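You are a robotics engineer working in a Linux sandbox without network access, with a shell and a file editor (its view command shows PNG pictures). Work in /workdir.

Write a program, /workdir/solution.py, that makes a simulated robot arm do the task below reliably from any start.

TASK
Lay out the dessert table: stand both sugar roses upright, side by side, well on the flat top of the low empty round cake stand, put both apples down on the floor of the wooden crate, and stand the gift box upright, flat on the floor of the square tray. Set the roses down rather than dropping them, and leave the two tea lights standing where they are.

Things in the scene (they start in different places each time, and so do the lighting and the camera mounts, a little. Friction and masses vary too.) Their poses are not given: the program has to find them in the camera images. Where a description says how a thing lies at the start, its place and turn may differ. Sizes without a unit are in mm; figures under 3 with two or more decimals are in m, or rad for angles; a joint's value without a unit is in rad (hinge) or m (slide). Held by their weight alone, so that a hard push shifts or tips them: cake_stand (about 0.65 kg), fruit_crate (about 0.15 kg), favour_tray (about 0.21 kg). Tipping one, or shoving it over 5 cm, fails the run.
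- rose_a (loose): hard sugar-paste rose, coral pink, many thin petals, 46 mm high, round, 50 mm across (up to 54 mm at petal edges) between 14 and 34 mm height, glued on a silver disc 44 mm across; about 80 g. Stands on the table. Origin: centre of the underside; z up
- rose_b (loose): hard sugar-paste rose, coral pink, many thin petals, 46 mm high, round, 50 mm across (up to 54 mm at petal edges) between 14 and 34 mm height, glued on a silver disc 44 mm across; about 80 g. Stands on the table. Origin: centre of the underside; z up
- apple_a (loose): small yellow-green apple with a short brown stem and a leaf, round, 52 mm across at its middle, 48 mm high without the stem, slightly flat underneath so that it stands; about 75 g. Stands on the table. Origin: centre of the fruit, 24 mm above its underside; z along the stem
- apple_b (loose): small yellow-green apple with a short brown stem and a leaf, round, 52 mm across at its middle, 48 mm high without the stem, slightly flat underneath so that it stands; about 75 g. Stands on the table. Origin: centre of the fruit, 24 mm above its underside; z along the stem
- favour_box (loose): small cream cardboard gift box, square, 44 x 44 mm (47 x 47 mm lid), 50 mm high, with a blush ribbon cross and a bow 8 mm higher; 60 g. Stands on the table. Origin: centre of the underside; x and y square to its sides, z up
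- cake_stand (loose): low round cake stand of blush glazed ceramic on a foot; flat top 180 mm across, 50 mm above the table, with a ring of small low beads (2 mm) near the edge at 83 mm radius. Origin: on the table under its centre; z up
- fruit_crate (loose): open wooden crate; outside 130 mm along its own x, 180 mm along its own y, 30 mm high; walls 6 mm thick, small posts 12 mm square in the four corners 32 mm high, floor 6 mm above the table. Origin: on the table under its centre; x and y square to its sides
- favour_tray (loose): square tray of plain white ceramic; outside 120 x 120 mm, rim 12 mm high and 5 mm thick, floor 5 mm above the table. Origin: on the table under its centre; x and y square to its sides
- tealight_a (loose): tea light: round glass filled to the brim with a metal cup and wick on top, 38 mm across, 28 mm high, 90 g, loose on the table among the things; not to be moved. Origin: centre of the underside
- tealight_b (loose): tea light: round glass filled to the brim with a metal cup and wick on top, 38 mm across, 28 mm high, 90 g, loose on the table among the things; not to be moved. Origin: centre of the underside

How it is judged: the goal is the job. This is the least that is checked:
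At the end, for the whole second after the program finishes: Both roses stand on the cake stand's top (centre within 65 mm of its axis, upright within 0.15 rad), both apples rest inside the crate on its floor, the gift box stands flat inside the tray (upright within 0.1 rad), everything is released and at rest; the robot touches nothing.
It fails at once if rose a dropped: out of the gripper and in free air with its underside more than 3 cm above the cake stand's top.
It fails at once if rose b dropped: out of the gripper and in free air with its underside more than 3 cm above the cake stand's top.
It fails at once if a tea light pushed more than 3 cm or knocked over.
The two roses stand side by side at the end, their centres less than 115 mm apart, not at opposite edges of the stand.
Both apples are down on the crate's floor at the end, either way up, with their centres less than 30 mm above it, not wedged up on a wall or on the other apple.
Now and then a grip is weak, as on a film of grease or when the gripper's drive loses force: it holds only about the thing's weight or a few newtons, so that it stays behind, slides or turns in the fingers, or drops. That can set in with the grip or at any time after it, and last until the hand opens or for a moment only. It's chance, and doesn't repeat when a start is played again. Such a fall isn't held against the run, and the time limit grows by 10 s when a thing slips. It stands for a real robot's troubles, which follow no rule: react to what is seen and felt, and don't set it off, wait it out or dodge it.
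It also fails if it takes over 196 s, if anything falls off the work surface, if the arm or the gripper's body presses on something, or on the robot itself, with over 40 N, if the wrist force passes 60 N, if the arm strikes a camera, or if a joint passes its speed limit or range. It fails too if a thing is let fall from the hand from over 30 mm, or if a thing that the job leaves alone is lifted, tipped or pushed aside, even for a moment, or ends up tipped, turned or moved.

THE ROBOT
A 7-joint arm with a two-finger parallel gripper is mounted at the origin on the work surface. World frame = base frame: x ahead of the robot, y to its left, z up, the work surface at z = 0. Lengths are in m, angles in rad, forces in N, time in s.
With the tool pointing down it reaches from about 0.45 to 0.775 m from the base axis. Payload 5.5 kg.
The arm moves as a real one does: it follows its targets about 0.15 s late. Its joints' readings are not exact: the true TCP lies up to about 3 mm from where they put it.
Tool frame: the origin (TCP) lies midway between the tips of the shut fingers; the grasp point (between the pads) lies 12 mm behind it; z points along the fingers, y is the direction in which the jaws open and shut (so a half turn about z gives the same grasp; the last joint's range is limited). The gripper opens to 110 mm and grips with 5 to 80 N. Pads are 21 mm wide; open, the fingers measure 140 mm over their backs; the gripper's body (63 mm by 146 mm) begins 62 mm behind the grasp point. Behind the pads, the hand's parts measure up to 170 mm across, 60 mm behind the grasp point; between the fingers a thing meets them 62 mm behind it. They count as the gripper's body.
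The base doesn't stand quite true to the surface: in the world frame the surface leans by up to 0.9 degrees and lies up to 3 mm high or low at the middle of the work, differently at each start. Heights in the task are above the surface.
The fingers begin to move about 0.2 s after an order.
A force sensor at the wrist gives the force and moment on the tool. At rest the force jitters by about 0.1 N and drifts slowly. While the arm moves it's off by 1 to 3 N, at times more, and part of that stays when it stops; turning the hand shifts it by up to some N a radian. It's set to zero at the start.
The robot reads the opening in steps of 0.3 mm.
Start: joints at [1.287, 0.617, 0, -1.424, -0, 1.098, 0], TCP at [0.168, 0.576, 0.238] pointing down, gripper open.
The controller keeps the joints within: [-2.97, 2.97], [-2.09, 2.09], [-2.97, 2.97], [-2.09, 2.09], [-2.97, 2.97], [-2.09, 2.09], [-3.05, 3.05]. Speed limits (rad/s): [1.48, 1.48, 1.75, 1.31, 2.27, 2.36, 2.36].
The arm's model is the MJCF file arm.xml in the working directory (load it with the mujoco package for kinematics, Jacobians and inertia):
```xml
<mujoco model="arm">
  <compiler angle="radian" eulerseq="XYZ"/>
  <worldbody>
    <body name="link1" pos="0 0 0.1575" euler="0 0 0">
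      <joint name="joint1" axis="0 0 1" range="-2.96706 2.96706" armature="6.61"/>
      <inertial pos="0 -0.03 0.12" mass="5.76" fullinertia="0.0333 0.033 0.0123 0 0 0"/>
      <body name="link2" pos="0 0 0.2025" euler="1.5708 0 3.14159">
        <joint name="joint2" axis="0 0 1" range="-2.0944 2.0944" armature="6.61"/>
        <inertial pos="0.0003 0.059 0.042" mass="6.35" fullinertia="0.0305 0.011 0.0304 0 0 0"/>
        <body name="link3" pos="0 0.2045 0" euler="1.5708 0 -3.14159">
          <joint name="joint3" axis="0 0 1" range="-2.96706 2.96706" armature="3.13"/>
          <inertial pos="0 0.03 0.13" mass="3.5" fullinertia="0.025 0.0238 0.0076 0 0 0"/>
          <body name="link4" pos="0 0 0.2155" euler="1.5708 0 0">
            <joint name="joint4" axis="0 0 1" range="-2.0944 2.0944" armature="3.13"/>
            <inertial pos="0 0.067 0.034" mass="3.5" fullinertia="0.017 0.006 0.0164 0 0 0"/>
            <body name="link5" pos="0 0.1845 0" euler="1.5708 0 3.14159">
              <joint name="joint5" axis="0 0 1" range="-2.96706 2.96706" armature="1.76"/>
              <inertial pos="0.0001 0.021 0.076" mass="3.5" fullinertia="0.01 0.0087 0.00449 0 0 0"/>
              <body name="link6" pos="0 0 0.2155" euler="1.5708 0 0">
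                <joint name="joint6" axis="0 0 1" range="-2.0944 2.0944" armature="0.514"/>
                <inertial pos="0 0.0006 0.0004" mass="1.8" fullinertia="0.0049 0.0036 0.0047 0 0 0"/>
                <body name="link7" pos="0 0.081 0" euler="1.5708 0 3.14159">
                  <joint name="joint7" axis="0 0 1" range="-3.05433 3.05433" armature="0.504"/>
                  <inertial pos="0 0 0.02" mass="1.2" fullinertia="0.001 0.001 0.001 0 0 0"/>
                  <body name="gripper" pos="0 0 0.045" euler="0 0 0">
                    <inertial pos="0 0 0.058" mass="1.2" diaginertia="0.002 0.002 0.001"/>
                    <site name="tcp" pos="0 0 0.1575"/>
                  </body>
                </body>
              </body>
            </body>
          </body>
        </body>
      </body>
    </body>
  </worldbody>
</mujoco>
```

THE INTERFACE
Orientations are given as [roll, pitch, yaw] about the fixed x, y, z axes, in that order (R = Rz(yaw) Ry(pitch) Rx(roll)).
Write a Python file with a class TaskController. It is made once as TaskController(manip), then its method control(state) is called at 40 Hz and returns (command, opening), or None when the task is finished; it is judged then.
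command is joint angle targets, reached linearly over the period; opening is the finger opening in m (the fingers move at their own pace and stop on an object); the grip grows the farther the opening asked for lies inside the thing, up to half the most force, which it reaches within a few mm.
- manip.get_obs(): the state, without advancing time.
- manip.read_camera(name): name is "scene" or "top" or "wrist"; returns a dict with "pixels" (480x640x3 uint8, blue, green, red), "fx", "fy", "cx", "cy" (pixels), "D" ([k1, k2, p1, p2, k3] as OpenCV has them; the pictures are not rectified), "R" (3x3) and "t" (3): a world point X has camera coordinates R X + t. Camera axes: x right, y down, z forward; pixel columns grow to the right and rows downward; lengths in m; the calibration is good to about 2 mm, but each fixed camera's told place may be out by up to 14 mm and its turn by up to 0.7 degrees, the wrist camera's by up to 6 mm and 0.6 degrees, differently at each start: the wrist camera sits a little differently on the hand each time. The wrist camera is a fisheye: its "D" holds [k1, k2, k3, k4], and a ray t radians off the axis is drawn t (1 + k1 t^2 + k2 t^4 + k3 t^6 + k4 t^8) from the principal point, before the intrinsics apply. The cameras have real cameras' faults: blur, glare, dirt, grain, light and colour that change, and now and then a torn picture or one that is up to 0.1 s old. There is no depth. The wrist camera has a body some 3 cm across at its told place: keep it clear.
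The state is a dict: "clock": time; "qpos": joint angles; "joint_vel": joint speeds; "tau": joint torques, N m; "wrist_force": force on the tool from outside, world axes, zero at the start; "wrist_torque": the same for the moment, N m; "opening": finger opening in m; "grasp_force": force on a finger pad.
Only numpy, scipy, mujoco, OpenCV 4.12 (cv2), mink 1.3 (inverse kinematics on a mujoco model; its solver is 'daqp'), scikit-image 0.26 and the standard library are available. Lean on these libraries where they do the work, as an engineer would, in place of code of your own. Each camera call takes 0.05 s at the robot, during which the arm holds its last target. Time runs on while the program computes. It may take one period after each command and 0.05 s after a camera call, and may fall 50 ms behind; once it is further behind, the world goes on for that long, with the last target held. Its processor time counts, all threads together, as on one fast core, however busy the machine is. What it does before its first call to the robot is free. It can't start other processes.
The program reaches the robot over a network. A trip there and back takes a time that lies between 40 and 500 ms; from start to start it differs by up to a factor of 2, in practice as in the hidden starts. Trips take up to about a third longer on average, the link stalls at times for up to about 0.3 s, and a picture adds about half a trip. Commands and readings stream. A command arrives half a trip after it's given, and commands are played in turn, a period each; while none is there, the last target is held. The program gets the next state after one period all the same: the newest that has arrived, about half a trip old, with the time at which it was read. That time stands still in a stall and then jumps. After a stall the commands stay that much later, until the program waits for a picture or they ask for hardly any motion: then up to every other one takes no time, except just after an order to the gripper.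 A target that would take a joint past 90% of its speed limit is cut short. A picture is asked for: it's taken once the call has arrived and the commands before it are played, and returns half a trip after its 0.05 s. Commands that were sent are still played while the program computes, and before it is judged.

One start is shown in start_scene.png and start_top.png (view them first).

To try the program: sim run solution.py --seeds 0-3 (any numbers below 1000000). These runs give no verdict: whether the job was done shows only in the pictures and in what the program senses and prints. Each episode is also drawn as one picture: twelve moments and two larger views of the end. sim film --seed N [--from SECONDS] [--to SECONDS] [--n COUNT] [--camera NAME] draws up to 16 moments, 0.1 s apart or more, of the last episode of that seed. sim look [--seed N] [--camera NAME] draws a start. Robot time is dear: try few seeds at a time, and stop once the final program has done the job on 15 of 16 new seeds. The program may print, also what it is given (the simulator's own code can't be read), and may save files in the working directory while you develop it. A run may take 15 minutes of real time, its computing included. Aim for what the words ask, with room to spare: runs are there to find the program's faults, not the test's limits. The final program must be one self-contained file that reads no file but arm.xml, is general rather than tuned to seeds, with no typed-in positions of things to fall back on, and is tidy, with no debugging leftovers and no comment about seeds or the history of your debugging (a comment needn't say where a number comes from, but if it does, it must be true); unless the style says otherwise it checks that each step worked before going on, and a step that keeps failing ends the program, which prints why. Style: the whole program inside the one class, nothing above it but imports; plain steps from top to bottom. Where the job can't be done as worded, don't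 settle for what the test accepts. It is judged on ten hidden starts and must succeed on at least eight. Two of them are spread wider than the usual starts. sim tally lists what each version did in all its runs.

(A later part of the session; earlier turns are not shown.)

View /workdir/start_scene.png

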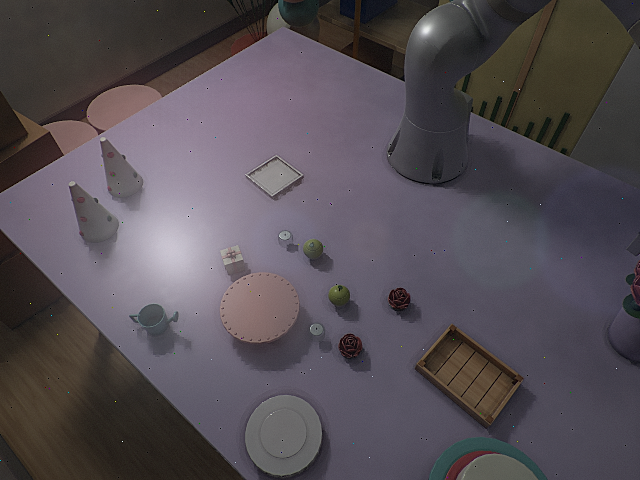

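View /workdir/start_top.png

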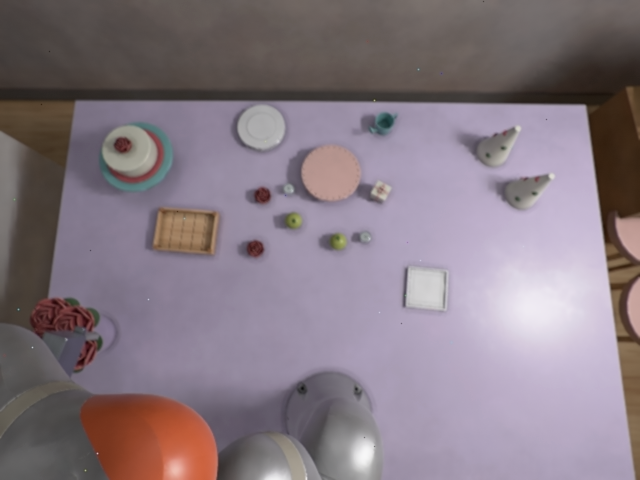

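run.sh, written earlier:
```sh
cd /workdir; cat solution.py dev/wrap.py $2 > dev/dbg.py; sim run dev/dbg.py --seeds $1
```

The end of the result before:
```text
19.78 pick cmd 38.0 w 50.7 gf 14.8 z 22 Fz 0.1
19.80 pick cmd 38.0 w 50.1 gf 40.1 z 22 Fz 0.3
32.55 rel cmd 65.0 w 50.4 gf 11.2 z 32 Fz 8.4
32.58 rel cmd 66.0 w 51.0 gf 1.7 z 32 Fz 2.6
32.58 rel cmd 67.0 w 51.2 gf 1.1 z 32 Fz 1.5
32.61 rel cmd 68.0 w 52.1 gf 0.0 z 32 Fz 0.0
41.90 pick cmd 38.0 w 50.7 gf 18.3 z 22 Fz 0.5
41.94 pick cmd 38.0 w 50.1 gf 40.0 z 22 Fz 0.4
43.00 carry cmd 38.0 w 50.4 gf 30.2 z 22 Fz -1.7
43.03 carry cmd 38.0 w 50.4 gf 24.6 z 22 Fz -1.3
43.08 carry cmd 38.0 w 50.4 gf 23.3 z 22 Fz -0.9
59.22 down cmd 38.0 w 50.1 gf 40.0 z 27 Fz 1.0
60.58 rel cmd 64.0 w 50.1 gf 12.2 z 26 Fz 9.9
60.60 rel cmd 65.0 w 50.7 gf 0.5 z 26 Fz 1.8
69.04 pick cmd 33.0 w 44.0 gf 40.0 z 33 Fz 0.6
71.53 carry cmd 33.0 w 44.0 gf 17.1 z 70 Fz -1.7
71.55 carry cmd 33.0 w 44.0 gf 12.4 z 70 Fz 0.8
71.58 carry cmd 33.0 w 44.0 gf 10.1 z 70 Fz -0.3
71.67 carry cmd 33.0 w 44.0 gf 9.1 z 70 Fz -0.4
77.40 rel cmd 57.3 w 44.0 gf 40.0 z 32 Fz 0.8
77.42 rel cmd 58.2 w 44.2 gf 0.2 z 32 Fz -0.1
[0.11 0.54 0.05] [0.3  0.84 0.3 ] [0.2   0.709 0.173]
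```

```bash
cd /workdir; cat > dev/cal.py <<'EOF'
import sys,pickle,time,cv2,numpy as np,io,contextlib,re
np.set_printoptions(precision=2,suppress=True,linewidth=170)
src=open('solution.py').read()
src=src.replace("print(self.fit(self.things, views, calibrate=True))","self.fit([t for t in self.things if t.kind not in ('rose','tea light')], views, calibrate=True); self.fit(self.things,views)")
src=src.replace("[0.002] * 3, [0.001] * 3, 0.001, 0.004, 0.004]","[0.001] * 3, [0.0007] * 3, 0.0006, 0.002, 0.002]")
import glob
D=[pickle.load(open(f'dev/data/s{s}.pkl','rb'))[0][2:] for s in (5,7,9,11,12)]+[pickle.load(open(sorted(glob.glob('dev/data/r_*'))[0],'rb'))[0][:6]]
for nf in (8,40):
    g={}; exec(src.replace('max_nfev=8','max_nfev=%d'%nf),g); CS=[]
    for rec in D:
        c=g['TaskController'](None); V=[c.make_view(sh,*c.hand_at(q),0.11) for n,sh,st,q in rec]
        t=time.process_time()
        with contextlib.redirect_stdout(io.StringIO()): c.find_all(V)
        print(nf,'cam',c.camera_error*1e3,'plane',c.plane*1e3,time.process_time()-t); CS.append((c,V))
for rings in ([(0.018, 0.006), (0.025, 0.014), (0.026, 0.034), (0.014, 0.046)],[(0.021, 0.012), (0.025, 0.022), (0.025, 0.032), (0.012, 0.044)],[(0.018, 0.008), (0.025, 0.018), (0.025, 0.028), (0.016, 0.042)],[(0.016, 0.008), (0.024, 0.02), (0.026, 0.028),(0.022,0.037), (0.012, 0.045)],[(0.018, 0.006), (0.025, 0.014), (0.025, 0.026),(0.02,0.036), (0.012, 0.045)]):
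    E=[];M=[]
    for c,V in CS:
        c.KINDS['rose']['rings']=rings
        for r in c.named('rose'):
            t=c.new_thing('rose',r.xy,0); c.fit([t],V); xy=t.xy.copy(); M.append(np.median(np.abs(c.dbg[1])))
            for v in V:
                if c.fit([t],[v])[0]>0.8:
                    d=xy-v.eye[:2]; E.append(((t.xy-xy)@d/np.linalg.norm(d)*1e3,np.linalg.norm(t.xy-xy)*1e3))
                t.xy=xy.copy()
    print(rings,np.mean(E,0),np.mean(M))
import cProfile,pstats
c,V=CS[0]; c.camera_error*=0;c.plane*=0
cProfile.run('c.find_all(V)','/tmp/p'); pstats.Stats('/tmp/p').sort_stats('cumtime').print_stats(10)
EOF
OMP_NUM_THREADS=1 python dev/cal.py
```

```text
8 cam [ 0.65  0.34  8.19  1.85 -3.41  0.08] plane [-0.22  6.41 14.15] 5.614643428000001
8 cam [-6.04  3.5  -1.34 -2.14  0.14 -0.61] plane [ 4.98  9.23 11.91] 4.585003996999999
8 cam [ 8.02  2.13  2.88  2.43  2.41 -1.1 ] plane [ 1.83 -1.09 -5.58] 4.004653148000001
8 cam [3.39 8.86 6.81 0.55 6.1  3.35] plane [-0.45  4.78 -4.12] 3.6548205429999996
8 cam [-0.3  -5.37  5.11  0.84  1.14 -7.56] plane [  1.29  -0.42 -13.3 ] 3.3327027009999988
8 cam [ 1.58  1.25  8.69  1.45 -3.06  0.  ] plane [-0.17  5.08 13.91] 3.522516161000002
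40 cam [ 0.66  0.27  8.12  1.87 -3.44  0.1 ] plane [-0.23  6.38 13.99] 3.7148732540000005
40 cam [-6.02  3.48 -1.33 -2.14  0.15 -0.61] plane [ 4.94  8.8  11.83] 3.6387573019999984
40 cam [ 7.94  2.15  2.9   2.42  2.39 -1.09] plane [ 1.84 -1.01 -5.68] 3.290098474000004
40 cam [3.42 8.9  6.81 0.55 6.11 3.36] plane [-0.44  4.85 -4.15] 3.289087825000003
40 cam [-0.2  -5.38  5.18  0.83  1.41 -8.36] plane [  0.48  -0.33 -13.22] 3.5371108479999975
40 cam [ 1.55  1.24  8.7   1.45 -3.07  0.  ] plane [-0.17  5.14 13.93] 3.4431884919999973
[(0.018, 0.006), (0.025, 0.014), (0.026, 0.034), (0.014, 0.046)] [-1.69  2.07] 0.628520172545858
[(0.021, 0.012), (0.025, 0.022), (0.025, 0.032), (0.012, 0.044)] [-1.95  2.28] 0.6420131068721292
[(0.018, 0.008), (0.025, 0.018), (0.025, 0.028), (0.016, 0.042)] [-1.2   1.34] 0.44412024831819635
[(0.016, 0.008), (0.024, 0.02), (0.026, 0.028), (0.022, 0.037), (0.012, 0.045)] [-2.3   2.62] 0.7287576788780411
[(0.018, 0.006), (0.025, 0.014), (0.025, 0.026), (0.02, 0.036), (0.012, 0.045)] [-0.29  0.43] 0.30671773219407567
crate 0.73; stand 0.93; tray 0.89; apple 0.91; apple 0.9; rose 0.86; rose 0.84; box 0.48; tea light 0.69; tea light 0.63; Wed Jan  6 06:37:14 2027    /tmp/p

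         442039 function calls (441985 primitive calls) in 4.061 seconds

   Ordered by: cumulative time
   List reduced from 284 to 10 due to restriction <10>

   ncalls  tottime  percall  cumtime  percall filename:lineno(function)
        1    0.000    0.000    4.061    4.061 {built-in method builtins.exec}
        1    0.000    0.000    4.061    4.061 <string>:1(<module>)
        1    0.046    0.046    4.061    4.061 <string>:621(find_all)
        2    0.007    0.003    1.907    0.954 <string>:580(fit)
```

```bash
cd /workdir; python - <<'EOF'
s=open('solution.py').read()
def rep(a,b):
    global s
    assert s.count(a)==1,(s.count(a),a); s=s.replace(a,b)
def between(a,b,new):
    global s
    i=s.index(a); j=s.index(b,i); s=s[:i]+new+s[j:]
rep("[(0.018, 0.006), (0.025, 0.014), (0.026, 0.034), (0.014, 0.046)]","[(0.018, 0.006), (0.025, 0.014), (0.025, 0.026), (0.020, 0.036), (0.012, 0.045)]")
rep("[0.002] * 3, [0.001] * 3, 0.001, 0.004, 0.004]","[0.001] * 3, [0.0007] * 3, 0.0006, 0.002, 0.002]")
rep("print(self.fit(self.things, views, calibrate=True))","""crisp = [thing for thing in self.things if thing.kind not in ("rose", "tea light")]
        print(self.fit(crisp, views, calibrate=True))
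        self.fit(self.named("rose") + self.named("tea light"), views)""")
rep("""                return np.r_[np.sum(normal * (pixels - target), 1) + swell, 0.3 * scaled]
""","""                miss = (np.sum(normal * (pixels - target), 1) + swell) / scale
                return np.r_[scale * np.sign(miss) * np.sqrt(np.log1p(miss ** 2)), 0.3 * scaled]
""")
rep("for search in (8, 4, 3):","for search, scale in ((8, 2.0), (4, 1.0), (3, 0.75)):")
rep('loss="cauchy", f_scale=search / 4, max_nfev=8','ftol=1e-4, max_nfev=8')
rep("np.abs(result.fun[:len(owner)]) < 2","np.abs(result.fun[:len(owner)]) < 1")
rep("for z in (0.04, 0.10, 0.16)]","for z in (0.04, 0.10, 0.16, 0.22)]")
rep("    CELL =","    MIDDLE = 0.024          # of every loose thing above its support, whichever way up\n    CELL =")
rep("width=0.052, grip=0.022","width=0.051, grip=0.023")
rep("width=0.052, grip=0.025","width=0.051, grip=0.025")
rep("width=0.047, grip=0.033","width=0.046, grip=0.030")
between("    def surface(","    def hand_parts",'''    @staticmethod
    def floor_of(thing):
        return thing.support.floor if thing.support else 0.0

    def surface(self, thing):
        """The points of a thing's outline where it now is."""
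        points = (thing.shape - [0, 0, self.MIDDLE]) @ (self.spin(thing.yaw) @ thing.attitude).T
        return points + [*thing.xy, self.MIDDLE + self.floor_of(thing)]

''')
rep("turn = self.pose[3] if self.in_place(thing) else self.grasps(thing)[0].pose[3]","turn = self.grasps(thing)[0].pose[3]")
between("    def pick(","    # ---------------------------------------------------------------- planning",'''    def pick(self, thing):
        """Grip a thing; False if that did not work."""
        grasp = self.first_reachable(self.grasps(thing), thing)
        self.opening = grasp.opening
        yield from self.move([*grasp.pose[:2], self.CRUISE, grasp.pose[3], 0])
        yield from self.lean(grasp.pose[4])
        yield from self.settle()
        if not (yield from self.move(grasp.pose, speed=0.10, guarded=True)):
            print(f"The hand met something on its way down to the {thing.kind}.")
            return False
        yield from self.settle()
        yield from self.set_fingers(thing.width - 0.014, 0.06)
        if abs(self.state["opening"] - thing.width) > 0.007 or self.state["grasp_force"] < 30:
            print(f"No firm grip on the {thing.kind}.")
            yield from self.set_fingers(grasp.opening, 0.1)
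            return False
        self.held, self.lost_at = thing, None
        return True

    def place(self, thing):
        """Carry the held thing low over the table and set it down upright, by feel."""
        goal = self.named(thing.goal)[0]
        spot = self.first_reachable(self.spots(thing, goal), thing)
        bulge, height = self.route(thing, spot.pose)
        yield from self.move([*self.pose[:2], height, *self.pose[3:]], speed=0.08)
        yield from self.settle()
        if self.lost_at is None:
            yield from self.lean(0)
            yield from self.move([*spot.pose[:2], height, spot.pose[3], 0], speed=0.15, bulge=bulge)
            yield from self.lean(spot.pose[4])
            yield from self.move(spot.pose + [0, 0, self.HEADROOM, 0, 0], speed=0.08)
            yield from self.settle()
        if self.lost_at is None:
            yield from self.touch_down(spot.pose[2])
        self.held = None
        if self.lost_at is None:
            thing.xy, thing.support, thing.attitude = spot.pose[:2].copy(), goal, np.eye(3)
            yield from self.set_fingers(spot.opening, 0.06)
        else:
            print(f"The {thing.kind} slipped from the hand.")
            thing.xy = self.lost_at

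    def retreat(self):
        yield from self.move([*self.pose[:2], self.CRUISE, *self.pose[3:]], speed=0.12)
        self.opening = self.OPEN
        yield from self.lean(0)

''')
rep("""< 0.17]
                           for cloud in (obstacles, self.decor))""","""< radius]
                           for cloud, radius in ((obstacles, 0.13 + 0.2 * abs(pose[4])), (self.decor, 0.25)))""")
rep("""            cost -= 0.2 * min(self.room(pose, self.OPEN, decor), 0.03)
""","""            cost += 2 * max(0.10 - self.room(pose, self.OPEN, decor), 0) ** 2
""")
between("    def grasps(","    def spots(",'''    def grasps(self, thing):
        """Ways to take a thing. An upright one is taken from above, with a lean only where the
        arm cannot reach straight down. A fallen one is taken at 45 degrees from its top end,
        so that leaning the hand as far the other way stands it up."""
        yaws = thing.yaw + np.arange(4) * np.pi / 2 if thing.aspect else np.arange(24) * np.pi / 12
        height = self.floor_of(thing) + thing.grip
        if abs(thing.attitude[2, 2]) < 0.5:
            ways = [(thing.yaw + (lean < 0) * np.pi, lean) for lean in np.pi / 4 * np.array([1, -1, 0.75, -0.75])]
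            height = self.floor_of(thing) + self.MIDDLE + 0.002
        elif thing.attitude[2, 2] < 0:
            ways = [(yaw, lean) for yaw in yaws for lean in (np.pi / 4, -np.pi / 4)]
        else:
            leans = [0] if 0.43 < np.linalg.norm(thing.xy) < 0.77 else [0, -0.2, 0.2, -0.5, 0.5]
            ways = [(yaw, lean) for yaw in yaws for lean in leans]
        usual = 0 if thing.attitude[2, 2] > 0.5 else np.pi / 4
        choices = [(np.array([*thing.xy, height, turn, lean]), 0.03 * abs(abs(lean) - usual))
                   for yaw, lean in ways for turn in self.turns(thing.xy, [yaw])]
        return self.rank(thing, choices, (0.012, 0.008, 0.005))

''')
rep("""        height = self.pose[2] + goal.floor - (thing.support.floor if thing.support else 0)
""","""        height = self.pose[2] + goal.floor - self.floor_of(thing)
        lean = self.pose[4] - (thing.attitude[2, 2] < 0.5) * np.sign(self.pose[4]) * np.pi / 2
""")
rep("turn, self.pose[4]]), cost)","turn, lean]), cost)")
between("    def first_reachable(","    # ---------------------------------------------------------------- motion",'''    def first_reachable(self, choices, thing):
        """The best choice that has room and that the arm can lean into and come down to."""
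        for choice in [choice for choice in choices if choice.room > 0][:60]:
            above = np.array([*choice.pose[:2], self.CRUISE, choice.pose[3], 0])
            joints = self.solve(above, self.guess(above), 12)
            for above[4] in np.linspace(0, choice.pose[4], 6)[1:]:
                joints = self.solve(above, joints)
            for pose in np.linspace(above, choice.pose, 4):
                joints = self.solve(pose, joints)
                point, axes = self.hand_at(joints)
                if (np.linalg.norm(point - self.to_world(pose[:3])) > 0.001
                        or np.abs(axes - self.axes(pose)).max() > 0.03):
                    break
            else:
                return choice
        raise RuntimeError(f"the hand has no room or reach to handle the {thing.kind}")

    def route(self, thing, end):
        """(bulge, hand height) of a low way to the end pose that passes over little else."""
        under = self.pose[2] - self.floor_of(thing)
        others = [other for other in self.things if other is not thing]
        outlines = [cKDTree(self.surface(other)[:, :2]) for other in others]
        tops = np.array([other.top + self.floor_of(other) for other in others])
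        weights = np.array([3 if other.kind == "tea light" else 1 for other in others])
        routes = []
        for bulge in np.arange(-6, 7) * 0.025:
            path = self.path(end, bulge, 61)
            radii = np.linalg.norm(path[:, :2], axis=1)
            if bulge and not min(0.425, *radii[[0, -1]]) <= radii.min() <= radii.max() <= max(0.72, *radii[[0, -1]]):
                continue
            gaps = np.array([outline.query(path[:, :2])[0].min() for outline in outlines])
            top = max(tops[gaps < 0.038].max(initial=0), end[2] - under, self.floor_of(thing))
            routes.append((abs(bulge) + 5 * top + 2 * weights @ np.maximum(0.06 - gaps, 0), bulge, top))
        _, bulge, top = min(routes)

        height = top + under + self.HEADROOM
        obstacles = self.obstacles(thing)
        obstacles = obstacles[obstacles[:, 2] > height - 0.03]
        for x, y, _, turn, _ in self.path(end, bulge, 41):
            while self.room(np.array([x, y, height, turn, 0]), thing.width, obstacles) < 0.008:
                height += 0.005
        return bulge, height

''')
rep("def path(self, end, bulge=0.0):","def path(self, end, bulge=0.0, count=21):")
rep("share = np.linspace(0, 1, 21)","share = np.linspace(0, 1, count)")
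rep('''    def settle(''','''    def lean(self, angle):
        if angle != self.pose[4]:
            yield from self.move([*self.pose[:4], angle])

    def settle(''')
open('solution.py','w').write(s)
EOF
cat > dev/h1.py <<'EOF'

Dev=TaskController
class TaskController(Dev):
    def shots(s,th,label):
        for dx,turn in ((0,0),(0,1.5),(0,-1.5),(0,2.8)):
            yield from s.move([*th.xy,s.CRUISE,turn,0]); yield from s.look(1)
            s.ev.append((len(s.rec),label,th.kind,th.xy.copy(),s.lyaw,th.support and th.support.kind))
    def lay(s,th,goal):
        th.attitude=Rotation.from_euler('y',np.pi/2).as_matrix(); th.goal=goal
        if th.kind=='rose':
            th.yaw=max(np.arange(12)*np.pi/6,key=lambda y:(setattr(th,'yaw',y),s.grasps(th)[0].merit)[1])
        yield from s.pick(th)
        if not hasattr(s,'done'):
            s.done=1; w=s.state['opening']
            for d in (-3,-2,-1,0,0.5,1,1.5):
                s.opening=w+d*1e-3; yield from s.wait(0.6); print('  cmd',d,'w %.2f gf %.1f'%((s.state['opening']-w)*1e3,s.state['grasp_force']))
            s.opening=w-0.012; yield from s.wait(0.6)
        yield from s.place(th)
        s.lyaw=np.arctan2(s.pose[1],s.pose[0])+s.pose[3]+(s.pose[4]<0)*np.pi
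        yield from s.retreat()
        yield from s.shots(th,'lying')
    def spots(s,th,goal):
        if goal.kind!='table': return super().spots(th,goal)
        return s.rank(th,[(np.array([*s.pose[:4],-s.pose[4]]),0)],(0.008,))
    def named(s,k):
        return [SimpleNamespace(kind='table',floor=0,colour=(0,0))] if k=='table' else super().named(k)
    def lay_table(s):
        s.target = np.array(s.state["qpos"]); x, y, z = s.hand_at(s.target)[0]
        s.pose = np.array([x, y, z, -s.target[6], 0.0])
        yield from s.move([0.92 * x, 0.92 * y, z + 0.07, 0, 0])
        s.find_all((yield from s.survey()))
        a,b=s.named('rose'); box=s.named('box')[0]
        yield from s.lay(a,'table')
        yield from s.lay(b,'stand')
        yield from s.lay(box,'tray')
EOF
time bash dev/run.sh 7 dev/h1.py
```

```text
seed 7: ran (15.89 s, 1.52 s of it while the program computed)
  peaks (forces smoothed over 0.04 s; joint_speed as a share of its limit): {'wrist_N': 7.84, 'joint_speed': 0.7}
  printed:
    crate 0.85; stand 0.81; tray 0.79; apple 0.91; apple 0.9; rose 0.88; rose 0.87; box 0.55; tea light 0.75; tea light 0.72; [0.67 0.49 0.7  0.67 0.8  0.54]
    Stopped: the rose or its place is out of reach
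    /workdir/dev/data/r_1799217522482572426.pkl
seed 7 drawn, picture: /workdir/pics/film_9_7.png
1 run

real	0m24.845s
user	0m0.048s
sys	0m0.012s
```

```bash
cd /workdir; cat > dev/ed.py <<'EOF'
class Ed:
    def __init__(s): s.s=open('/workdir/solution.py').read()
    def rep(s,a,b):
        assert s.s.count(a)==1,(s.s.count(a),a); s.s=s.s.replace(a,b)
    def between(s,a,b,new):
        i=s.s.index(a); j=s.s.index(b,i) if b else len(s.s); s.s=s.s[:i]+new+s.s[j:]
    def save(s): open('/workdir/solution.py','w').write(s.s)
EOF
PYTHONPATH=dev python - <<'EOF'
from ed import Ed
e=Ed()
e.rep("""ways = [(thing.yaw + (lean < 0) * np.pi, lean) for lean in np.pi / 4 * np.array([1, -1, 0.75, -0.75])]""",
"""ways = [(thing.yaw + back * np.pi, (-1) ** back * lean)
                    for back in (0, 1) for lean in (np.pi / 4, 0.6, 0)]""")
e.rep("""        so that leaning the hand as far the other way stands it up.""","""        so that leaning the hand as far the other way stands it up; failing that, from above.""")
e.rep("""        goal = self.named(thing.goal)[0]
        spot = self.first_reachable(self.spots(thing, goal), thing)
""","""        if thing.attitude[2, 2] < 0.5 and self.pose[4] == 0:
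            # Taken from above while it lies: turn it crosswise, where the arm can lean over it.
            goal = thing.support
            spots = self.rank(thing, [(np.array([*self.pose[:3], turn, 0]), 0)
                                      for turn in (-1.9, -1.6, -1.3, 1.3, 1.6, 1.9)], (0.008, 0.005))
        else:
            goal = self.named(thing.goal)[0]
            spots = self.spots(thing, goal)
        spot = self.first_reachable(spots, thing)
""")
e.rep("0.03 * abs(abs(lean) - usual))","0.02 * abs(abs(lean) - usual))")
e.save()
EOF
time bash dev/run.sh 7 dev/h1.py
```

```text
seed 7: ran (116.75 s, 1.47 s of it while the program computed)
  peaks (forces smoothed over 0.04 s; joint_speed as a share of its limit): {'wrist_N': 26.27, 'joint_speed': 0.72}
  printed:
    crate 0.85; stand 0.81; tray 0.79; apple 0.91; apple 0.9; rose 0.88; rose 0.87; box 0.55; tea light 0.75; tea light 0.72; [0.67 0.49 0.7  0.67 0.8  0.54]
       plan [ 0.03 -2.14  0.6 ] open 75 room 45
       pick True w 49.3 f 40.0 dF [ 0.64  0.03 -0.25]
      cmd -3 w 0.00 gf 40.0
      cmd -2 w 0.00 gf 17.7
      cmd -1 w -0.28 gf 35.9
      cmd 0 w 0.00 gf 4.3
      cmd 0.5 w 0.56 gf 0.0
      cmd 1 w 1.12 gf 0.0
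      cmd 1.5 w 1.40 gf 0.0
       plan [ 0.03 -2.14 -0.6 ] open 67 room 28
       down dz 3.2 peak 15.6 end 6.9 t 2.5 w 49.0 f 40.0
       plan [ 0.03  2.37 -0.79] open 75 room 20
       pick True w 49.3 f 40.0 dF [-0.57 -0.58  1.45]
       plan [0.08 2.48 0.79] open 67 room 10
       down dz 1.5 peak 16.2 end 4.6 t 2.8 w 49.3 f 40.0
       plan [0.03 0.45 0.  ] open 70 room 44
       pick True w 44.0 f 40.0 dF [-0.82 -0.43  1.69]
       plan [0.03 1.3  0.  ] open 62 room 33
       down dz -0.1 peak 29.5 end 6.7 t 3.1 w 44.0 f 40.0
    The table is laid.
    /workdir/dev/data/r_1799217754179247986.pkl
seed 7 drawn, picture: /workdir/pics/film_10_7.png
1 run

real	3m27.627s
user	0m0.076s
sys	0m0.024s
```

```bash
cd /workdir; cp $(ls dev/data/r_* | tail -1) dev/data/lying7.pkl; cat > dev/e.py <<'EOF'
import sys,pickle,glob,cv2,numpy as np
rec,log,ev,ce,pl,th=pickle.load(open(sys.argv[1],'rb'))
ims=[]
for n,*r in ev:
    im=rec[n-1][1]['pixels'].astype('f4'); im=np.clip(im*140/np.median(im[150:250,200:440]),0,255).astype('u1')
    ims.append(cv2.resize(im[180:330,230:380],None,fx=2.5,fy=2.5,interpolation=cv2.INTER_CUBIC))
while len(ims)%4: ims.append(ims[0]*0)
cv2.imwrite('dev/m.png',np.vstack([np.hstack(ims[i:i+4]) for i in range(0,len(ims),4)]))
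EOF
python dev/e.py dev/data/lying7.pkl
```

View /workdir/dev/m.png

View /workdir/pics/film_10_7.png

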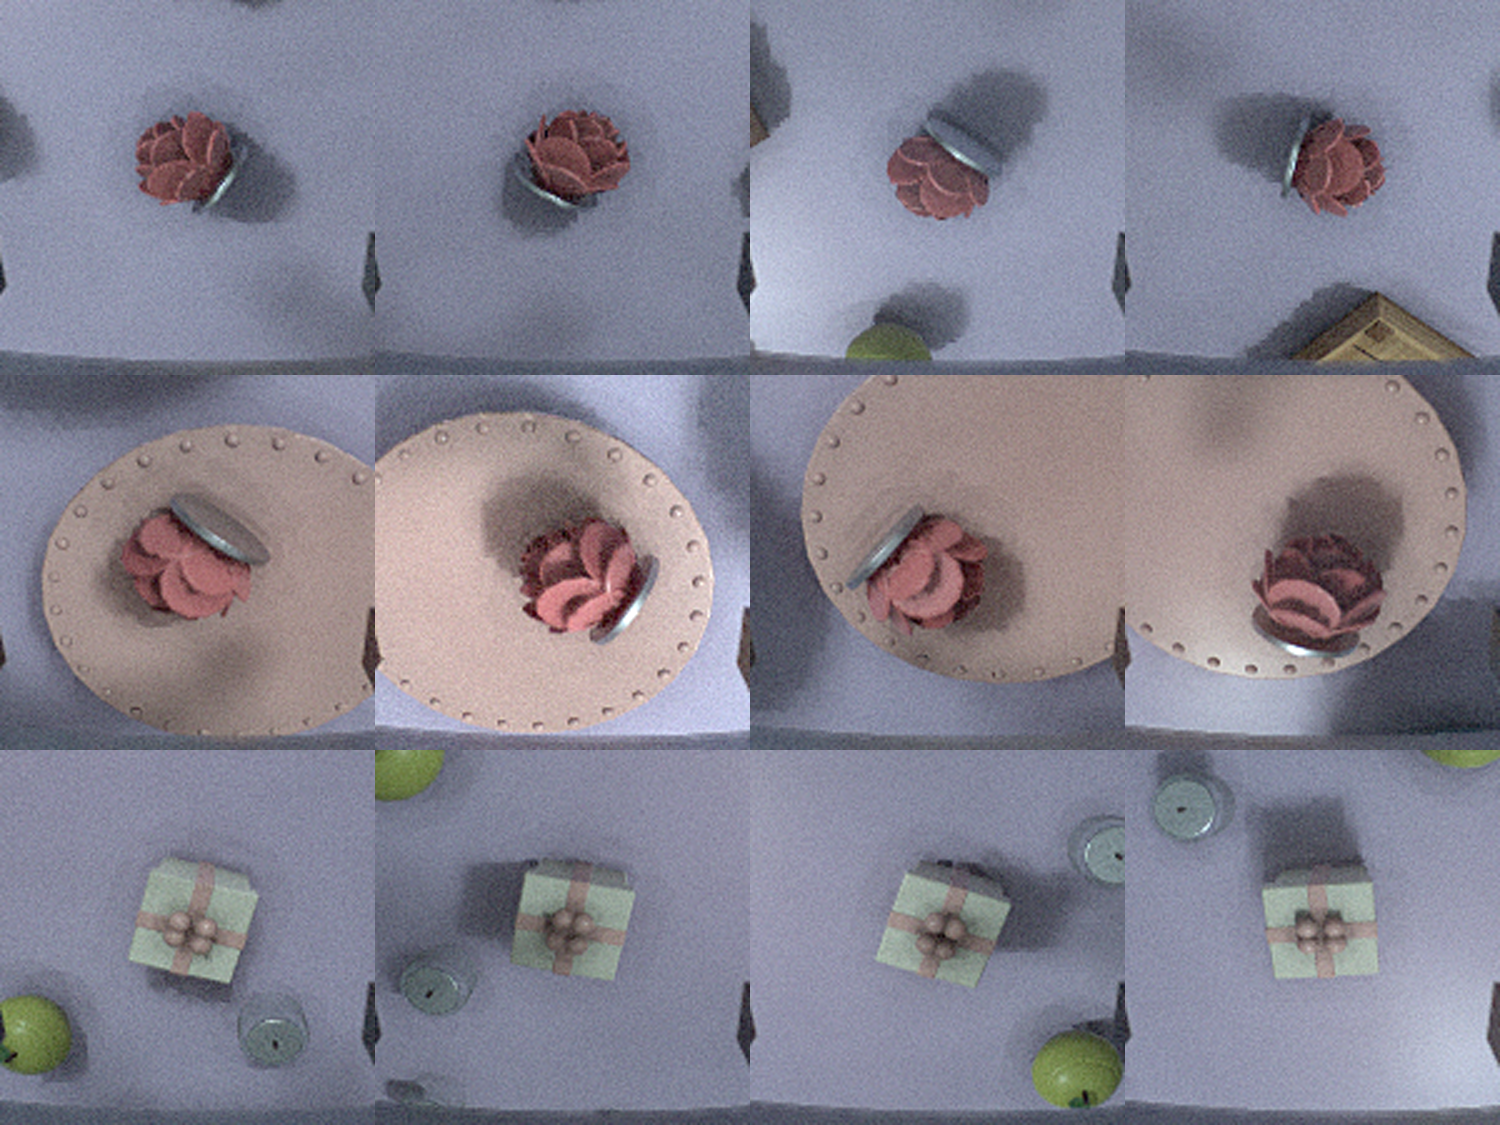

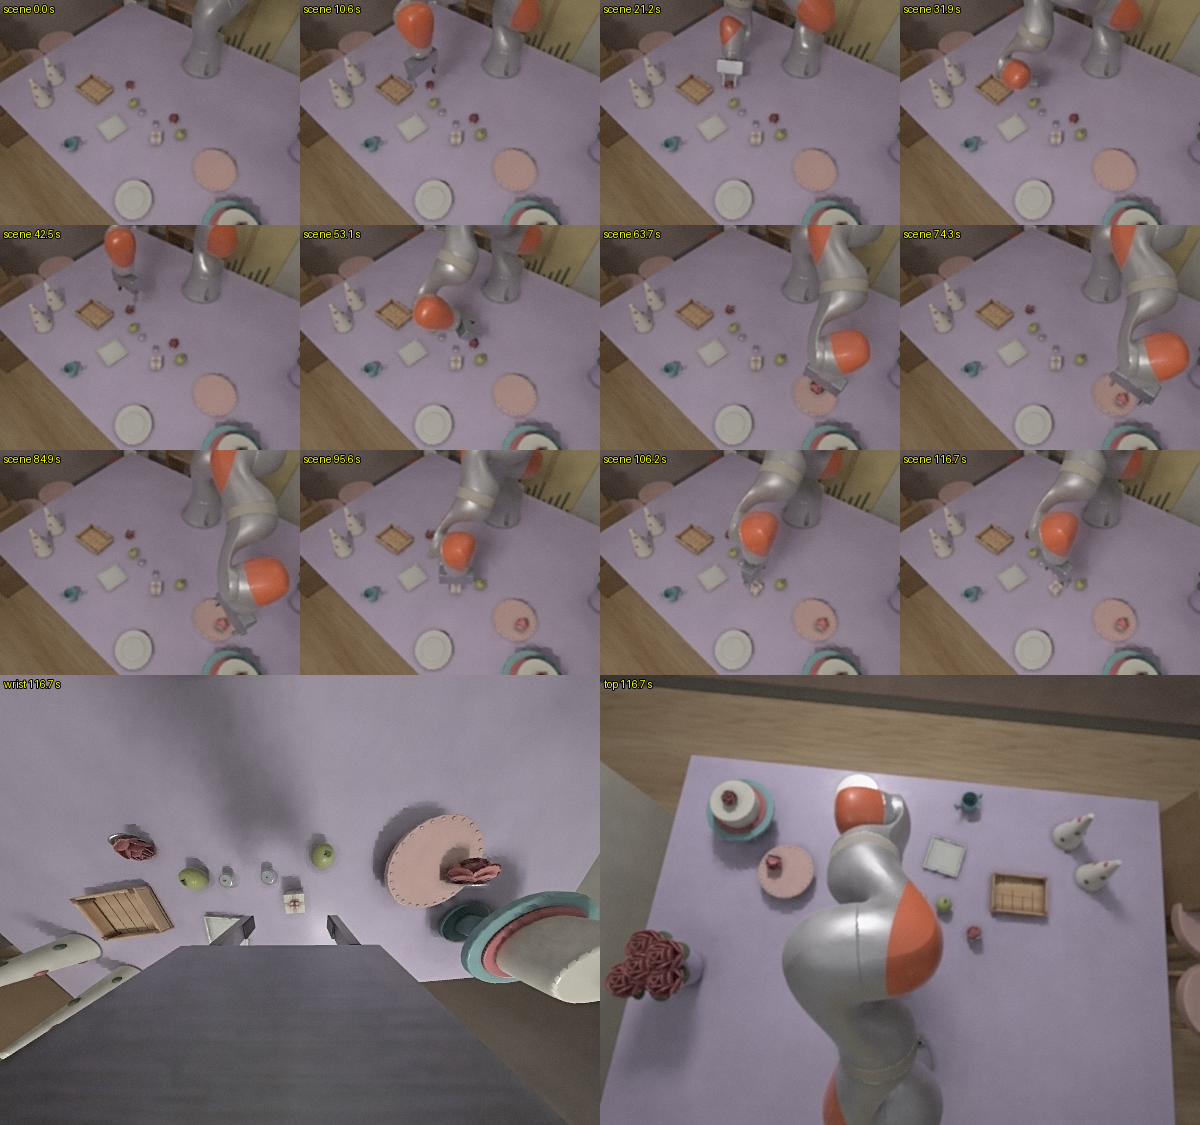

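```bash
cd /workdir; PYTHONPATH=dev python - <<'EOF'
from ed import Ed
e=Ed()
e.between("    def locate(",None,'''    def parts(self, thing):
        """A thing as convex parts, each (colour, points about its foot)."""
        if thing.kind == "rose":
            disc = np.array([(x, y, z) for x, y in self.ring(0.022, None) for z in (0, 0.004)])
            return [(thing.colour, thing.shape), (self.SILVER, disc)]
        if thing.kind == "box":
            bow = np.array([(x, y, z) for x, y in self.ring(0.011, None) for z in (0.051, 0.057)])
            blocks = [((0, 0, 0.050), (0.0235, 0.0045, 0)), ((0.023, 0, 0.025), (0, 0.0045, 0.025))]
            corners = np.mgrid[-1:2:2, -1:2:2, -1:2:2].reshape(3, -1).T
            ribbons = [(centre + corners * half) @ self.spin(quarter * np.pi / 2).T
                       for centre, half in blocks for quarter in range(4)]
            return [(self.CREAM, thing.shape)] + [(self.BLUSH, part) for part in [bow, *ribbons]]
        return [(thing.colour, thing.shape)]

    def draw(self, parts, view, centre, reach):
        """The colours that placed parts show a camera, on a level 1 mm grid round the centre."""
        picture = np.zeros((2 * reach + 1, 2 * reach + 1, 2), np.float32)
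        eye = view.eye - self.to_world(centre) + centre
        for colour, points in sorted(parts, key=lambda part: -np.linalg.norm(part[1].mean(0) - eye)):
            rays = points - eye
            flat = eye[:2] + rays[:, :2] * (centre[2] - eye[2]) / rays[:, 2:]
            cells = np.rint((flat - centre[:2]) * 1000 + reach).astype(np.int32)
            cv2.fillConvexPoly(picture, cv2.convexHull(cells), tuple(map(float, colour)))
        return picture

    def recognise(self, thing, views, xy):
        """Compare a thing drawn in every attitude with what is seen within 35 mm of a place.
        Return a copy of it in the best pose, with a quality of 1 for a perfect match."""
        trial = SimpleNamespace(**vars(thing))
        trial.xy = xy
        trial.support = next((other for other in self.things if hasattr(other, "floor")
                              and self.footprint(other.kind, xy - other.xy, other.yaw)), None)
        centre = np.array([*xy, self.MIDDLE + self.floor_of(trial)])
        span = np.arange(-80, 81) / 1000
        patch = self.to_world(centre + np.dstack([*np.meshgrid(span, span), np.zeros((161, 161))]))
        others = [(other.colour, self.surface(other)) for other in self.things if other is not thing]
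        parts = self.parts(thing)
        colours = {colour for colour, _ in parts}

        # For each view and colour: how much better it explains a cell than the scene without the thing.
        gains = {}
        for i, view in enumerate(views):
            seen = self.sample(view, self.project(view, patch))
            behind = self.draw([part for part in others if part[1][:, 2].min() < 0.001], view, centre, 80)
            for part in (part for part in others if part[1][:, 2].min() >= 0.001):
                front = self.draw([part], view, centre, 80)
                behind = np.where(front != 0, front, behind)
            for colour in colours:
                contrast = np.linalg.norm(behind - colour, axis=2)
                gain = np.linalg.norm(seen - behind, axis=2) - np.linalg.norm(seen - colour, axis=2)
                gains[i, colour] = np.nan_to_num([gain, contrast] / np.maximum(contrast, 0.1)).astype(np.float32)

        poses = [(0, yaw) for yaw in np.arange(0, np.pi / 2, np.pi / 24)] if thing.aspect else [(0, 0)]
        if thing.kind != "apple":
            poses += [(np.pi / 2, yaw) for yaw in np.arange(0, 2 * np.pi, np.pi / 24)]
        if thing.kind == "rose":
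            poses += [(np.pi, 0)]
        matches = []
        for tilt, trial.yaw in poses:
            trial.attitude = Rotation.from_euler("y", tilt).as_matrix()
            placed = [(colour, self.surface(trial, points)) for colour, points in parts]
            score = 0
            for i, view in enumerate(views):
                picture = self.draw(placed, view, centre, 45)
                for colour in colours:
                    mask = (picture == np.float32(colour)).all(2).astype(np.float32)
                    score += np.array([cv2.matchTemplate(layer, mask, cv2.TM_CCORR) for layer in gains[i, colour]])
            row, column = np.unravel_index(score[0].argmax(), score[0].shape)
            gained, possible = score[:, row, column]
            matches.append(SimpleNamespace(
                xy=xy + (np.array([column, row]) - 35) / 1000, yaw=trial.yaw, attitude=trial.attitude,
                support=trial.support, score=gained / len(views), quality=gained / (possible + 1)))
        self.dbg2 = matches
        return max(matches, key=lambda match: match.score)
''')
e.rep('''    def surface(self, thing):
        """The points of a thing's outline where it now is."""
        points = (thing.shape - [0, 0, self.MIDDLE]) @''','''    def surface(self, thing, points=None):
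        """The points of a thing's outline, or other points of it, where it now is."""
        points = thing.shape if points is None else points
        points = (points - [0, 0, self.MIDDLE]) @''')
e.rep('''
    def __init__''','''    CREAM, BLUSH, SILVER = (-0.065, -0.17), (0.09, -0.15), (-0.09, -0.10)

    def __init__''')
e.rep('''                self.things.append(self.new_thing(name, xy, yaw))
''','''                thing = self.new_thing(name, xy, yaw)
                if hasattr(thing, "floor"):
                    inside = self.footprint(name, self.grid - xy, yaw, -0.01)
                    thing.colour = tuple(np.median(maps[thing.level][inside], axis=0))
                self.things.append(thing)
''')
e.save()
EOF
cat > dev/rc.py <<'EOF'
import sys,pickle,glob,cv2,numpy as np,time
sys.path.insert(0,'.')
from solution import TaskController as T
np.set_printoptions(precision=2,suppress=True,linewidth=170)
ims=[]
for f in ('dev/data/lying7.pkl',sorted(glob.glob('dev/data/r_*'))[0]):
    rec,log,ev,ce,pl,th=pickle.load(open(f,'rb')); c=T(None)
    mk=lambda r:c.make_view(r[1],*c.hand_at(r[3]),0.11)
    c.find_all([mk(r) for r in rec[:6]])
    for e in ev:
        kind,xy=(e[2],e[3]) if 'lying' in f else (e[1],e[3])
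        if kind=='apple': continue
        t=min(c.named(kind),key=lambda t:np.linalg.norm(t.xy-xy)) if 'lying' not in f else c.named(kind)[0]
        if kind=='rose': c.things=[x for x in c.things if x.kind!='rose' or x is t]
        v=mk(rec[e[0]-1]); t0=time.process_time(); m=c.recognise(t,[v],xy)
        up=max(x.score for x in c.dbg2 if x.attitude[2,2]>.5); ly=max([x for x in c.dbg2 if abs(x.attitude[2,2])<.5],key=lambda x:x.score)
        opp=max(x.score for x in c.dbg2 if abs(x.attitude[2,2])<.5 and np.cos(x.yaw-ly.yaw)<0)
        print(kind,e[-1],'up %.0f lying %.0f opp %.0f q %.2f yaw %.2f true %.2f'%(up,ly.score,opp,m.quality,ly.yaw,e[4]%(2*np.pi)),(m.xy-xy)*1e3,'%.2fs'%(time.process_time()-t0))
        span=np.arange(-45,46)/1000; ce=np.array([*m.xy,0.024+c.floor_of(m)])
        seen=np.nan_to_num(c.sample(v,c.project(v,c.to_world(ce+np.dstack([*np.meshgrid(span,span),np.zeros((91,91))])))))
        D=c.draw([(k,c.surface(m,p)) for k,p in c.parts(t)],v,ce,45)
        print('     ',[(k,np.median(seen[(D==np.float32(k)).all(2)],0)) for k in {k for k,_ in c.parts(t)} if (D==np.float32(k)).all(2).any()])
        g=lambda a:np.clip(128+np.dstack([a[...,1],0*a[...,0],a[...,0]])*500,0,255).astype('u1')
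        ims.append(cv2.resize(np.vstack([g(seen),g(D)]),None,fx=2,fy=2))
while len(ims)%11: ims.append(ims[0]*0)
cv2.imwrite('dev/m.png',np.vstack([np.hstack(ims[i:i+11]) for i in range(0,len(ims),11)]))
EOF
OMP_NUM_THREADS=1 python dev/rc.py
```

View /workdir/dev/m.png

```text
crate 0.85; stand 0.81; tray 0.79; apple 0.91; apple 0.9; rose 0.88; rose 0.87; box 0.55; tea light 0.75; tea light 0.72; [0.67 0.47 0.68 0.67 0.8  0.55]
rose table up 748 lying 787 opp 642 q 0.34 yaw 0.65 true 0.52 [6. 3.] 0.40s
      [((0.5, -0.08), array([ 0.4 , -0.08], dtype=float32)), ((-0.09, -0.1), array([-0.02, -0.02], dtype=float32))]
rose table up 922 lying 835 opp 747 q 0.43 yaw 0.00 true 0.52 [4. 2.] 0.35s
      [((0.5, -0.08), array([ 0.42, -0.09], dtype=float32))]
rose table up -141 lying -40 opp -247 q -0.02 yaw 0.52 true 0.52 [6. 3.] 0.36s
      [((0.5, -0.08), array([ 0.31, -0.05], dtype=float32)), ((-0.09, -0.1), array([-0.04,  0.02], dtype=float32))]
rose table up 586 lying 699 opp 497 q 0.31 yaw 0.52 true 0.52 [6. 3.] 0.33s
      [((0.5, -0.08), array([ 0.39, -0.08], dtype=float32)), ((-0.09, -0.1), array([-0.03, -0.02], dtype=float32))]
rose stand up 464 lying 552 opp 211 q 0.23 yaw 3.14 true 3.14 [3. 4.] 0.33s
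      [((0.5, -0.08), array([ 0.43, -0.12], dtype=float32)), ((-0.09, -0.1), array([ 0.11, -0.13], dtype=float32))]
rose stand up 1226 lying 1107 opp 965 q 0.55 yaw 3.27 true 3.14 [5. 1.] 0.32s
      [((0.5, -0.08), array([ 0.46, -0.11], dtype=float32)), ((-0.09, -0.1), array([ 0.29, -0.12], dtype=float32))]
rose stand up 576 lying 716 opp 386 q 0.31 yaw 3.27 true 3.14 [3. 1.] 0.33s
      [((0.5, -0.08), array([ 0.42, -0.12], dtype=float32)), ((-0.09, -0.1), array([ 0.07, -0.11], dtype=float32))]
rose stand up 353 lying 241 opp 153 q 0.16 yaw 3.53 true 3.14 [8. 3.] 0.34s
      [((0.5, -0.08), array([ 0.36, -0.09], dtype=float32)), ((-0.09, -0.1), array([ 0.21, -0.1 ], dtype=float32))]
box None up 2665 lying 2171 opp 2114 q 0.79 yaw 3.14 true 1.49 [0. 0.] 0.43s
      [((0.09, -0.15), array([ 0.11, -0.17], dtype=float32)), ((-0.065, -0.17), array([-0.06, -0.2 ], dtype=float32))]
box None up 2468 lying 1956 opp 1949 q 0.73 yaw 4.71 true 1.49 [0. 0.] 0.44s
      [((0.09, -0.15), array([ 0.12, -0.18], dtype=float32)), ((-0.065, -0.17), array([-0.06, -0.2 ], dtype=float32))]
box None up 2211 lying 1719 opp 1696 q 0.67 yaw 4.58 true 1.49 [0. 0.] 0.43s
      [((0.09, -0.15), array([ 0.12, -0.17], dtype=float32)), ((-0.065, -0.17), array([-0.05, -0.19], dtype=float32))]
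box None up 2271 lying 1775 opp 1758 q 0.67 yaw 3.01 true 1.49 [ 0. -1.] 0.44s
      [((0.09, -0.15), array([ 0.11, -0.16], dtype=float32)), ((-0.065, -0.17), array([-0.04, -0.19], dtype=float32))]
crate 0.76; stand 0.93; tray 0.9; apple 0.93; apple 0.9; rose 0.85; rose 0.83; box 0.46; tea light 0.69; tea light 0.66; [0.41 0.67 0.53 0.62 0.83 0.74]
box None up 2454 lying 1911 opp 1901 q 0.73 yaw 0.92 true 0.97 [0. 0.] 0.44s
      [((0.09, -0.15), array([ 0.12, -0.17], dtype=float32)), ((-0.065, -0.17), array([-0.06, -0.19], dtype=float32))]
box tray up 1428 lying 1037 opp 888 q 0.69 yaw 3.14 true 0.97 [ 1. -1.] 0.45s
      [((0.09, -0.15), array([ 0.11, -0.17], dtype=float32)), ((-0.065, -0.17), array([-0.07, -0.19], dtype=float32))]
rose None up 1640 lying 1278 opp 1262 q 0.77 yaw 2.49 true 0.00 [-2. -1.] 0.33s
      [((0.5, -0.08), array([ 0.5 , -0.08], dtype=float32))]
rose stand up 1505 lying 1099 opp 1091 q 0.68 yaw 1.18 true 6.28 [-2.  1.] 0.34s
      [((0.5, -0.08), array([ 0.51, -0.12], dtype=float32)), ((-0.09, -0.1), array([ 0.3 , -0.14], dtype=float32))]
rose None up 1606 lying 1261 opp 1250 q 0.74 yaw 1.96 true 0.00 [-2.  0.] 0.36s
      [((0.5, -0.08), array([ 0.5 , -0.09], dtype=float32))]
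rose stand up 1510 lying 1113 opp 1101 q 0.69 yaw 4.84 true 0.00 [-2.  1.] 0.34s
      [((0.5, -0.08), array([ 0.51, -0.11], dtype=float32)), ((-0.09, -0.1), array([ 0.32, -0.16], dtype=float32))]
rose stand up 1437 lying 1045 opp 1043 q 0.65 yaw 1.18 true 0.00 [-2.  1.] 0.36s
      [((0.5, -0.08), array([ 0.49, -0.11], dtype=float32)), ((-0.09, -0.1), array([ 0.25, -0.12], dtype=float32))]
rose stand up 1555 lying 1160 opp 1153 q 0.70 yaw 3.67 true 0.00 [-2.  2.] 0.33s
      [((0.5, -0.08), array([ 0.52, -0.11], dtype=float32)), ((-0.09, -0.1), array([ 0.24, -0.17], dtype=float32))]
box tray up 1473 lying 1025 opp 893 q 0.71 yaw 3.14 true 0.97 [ 1. -1.] 0.44s
      [((0.09, -0.15), array([ 0.12, -0.16], dtype=float32)), ((-0.065, -0.17), array([-0.06, -0.19], dtype=float32))]
```

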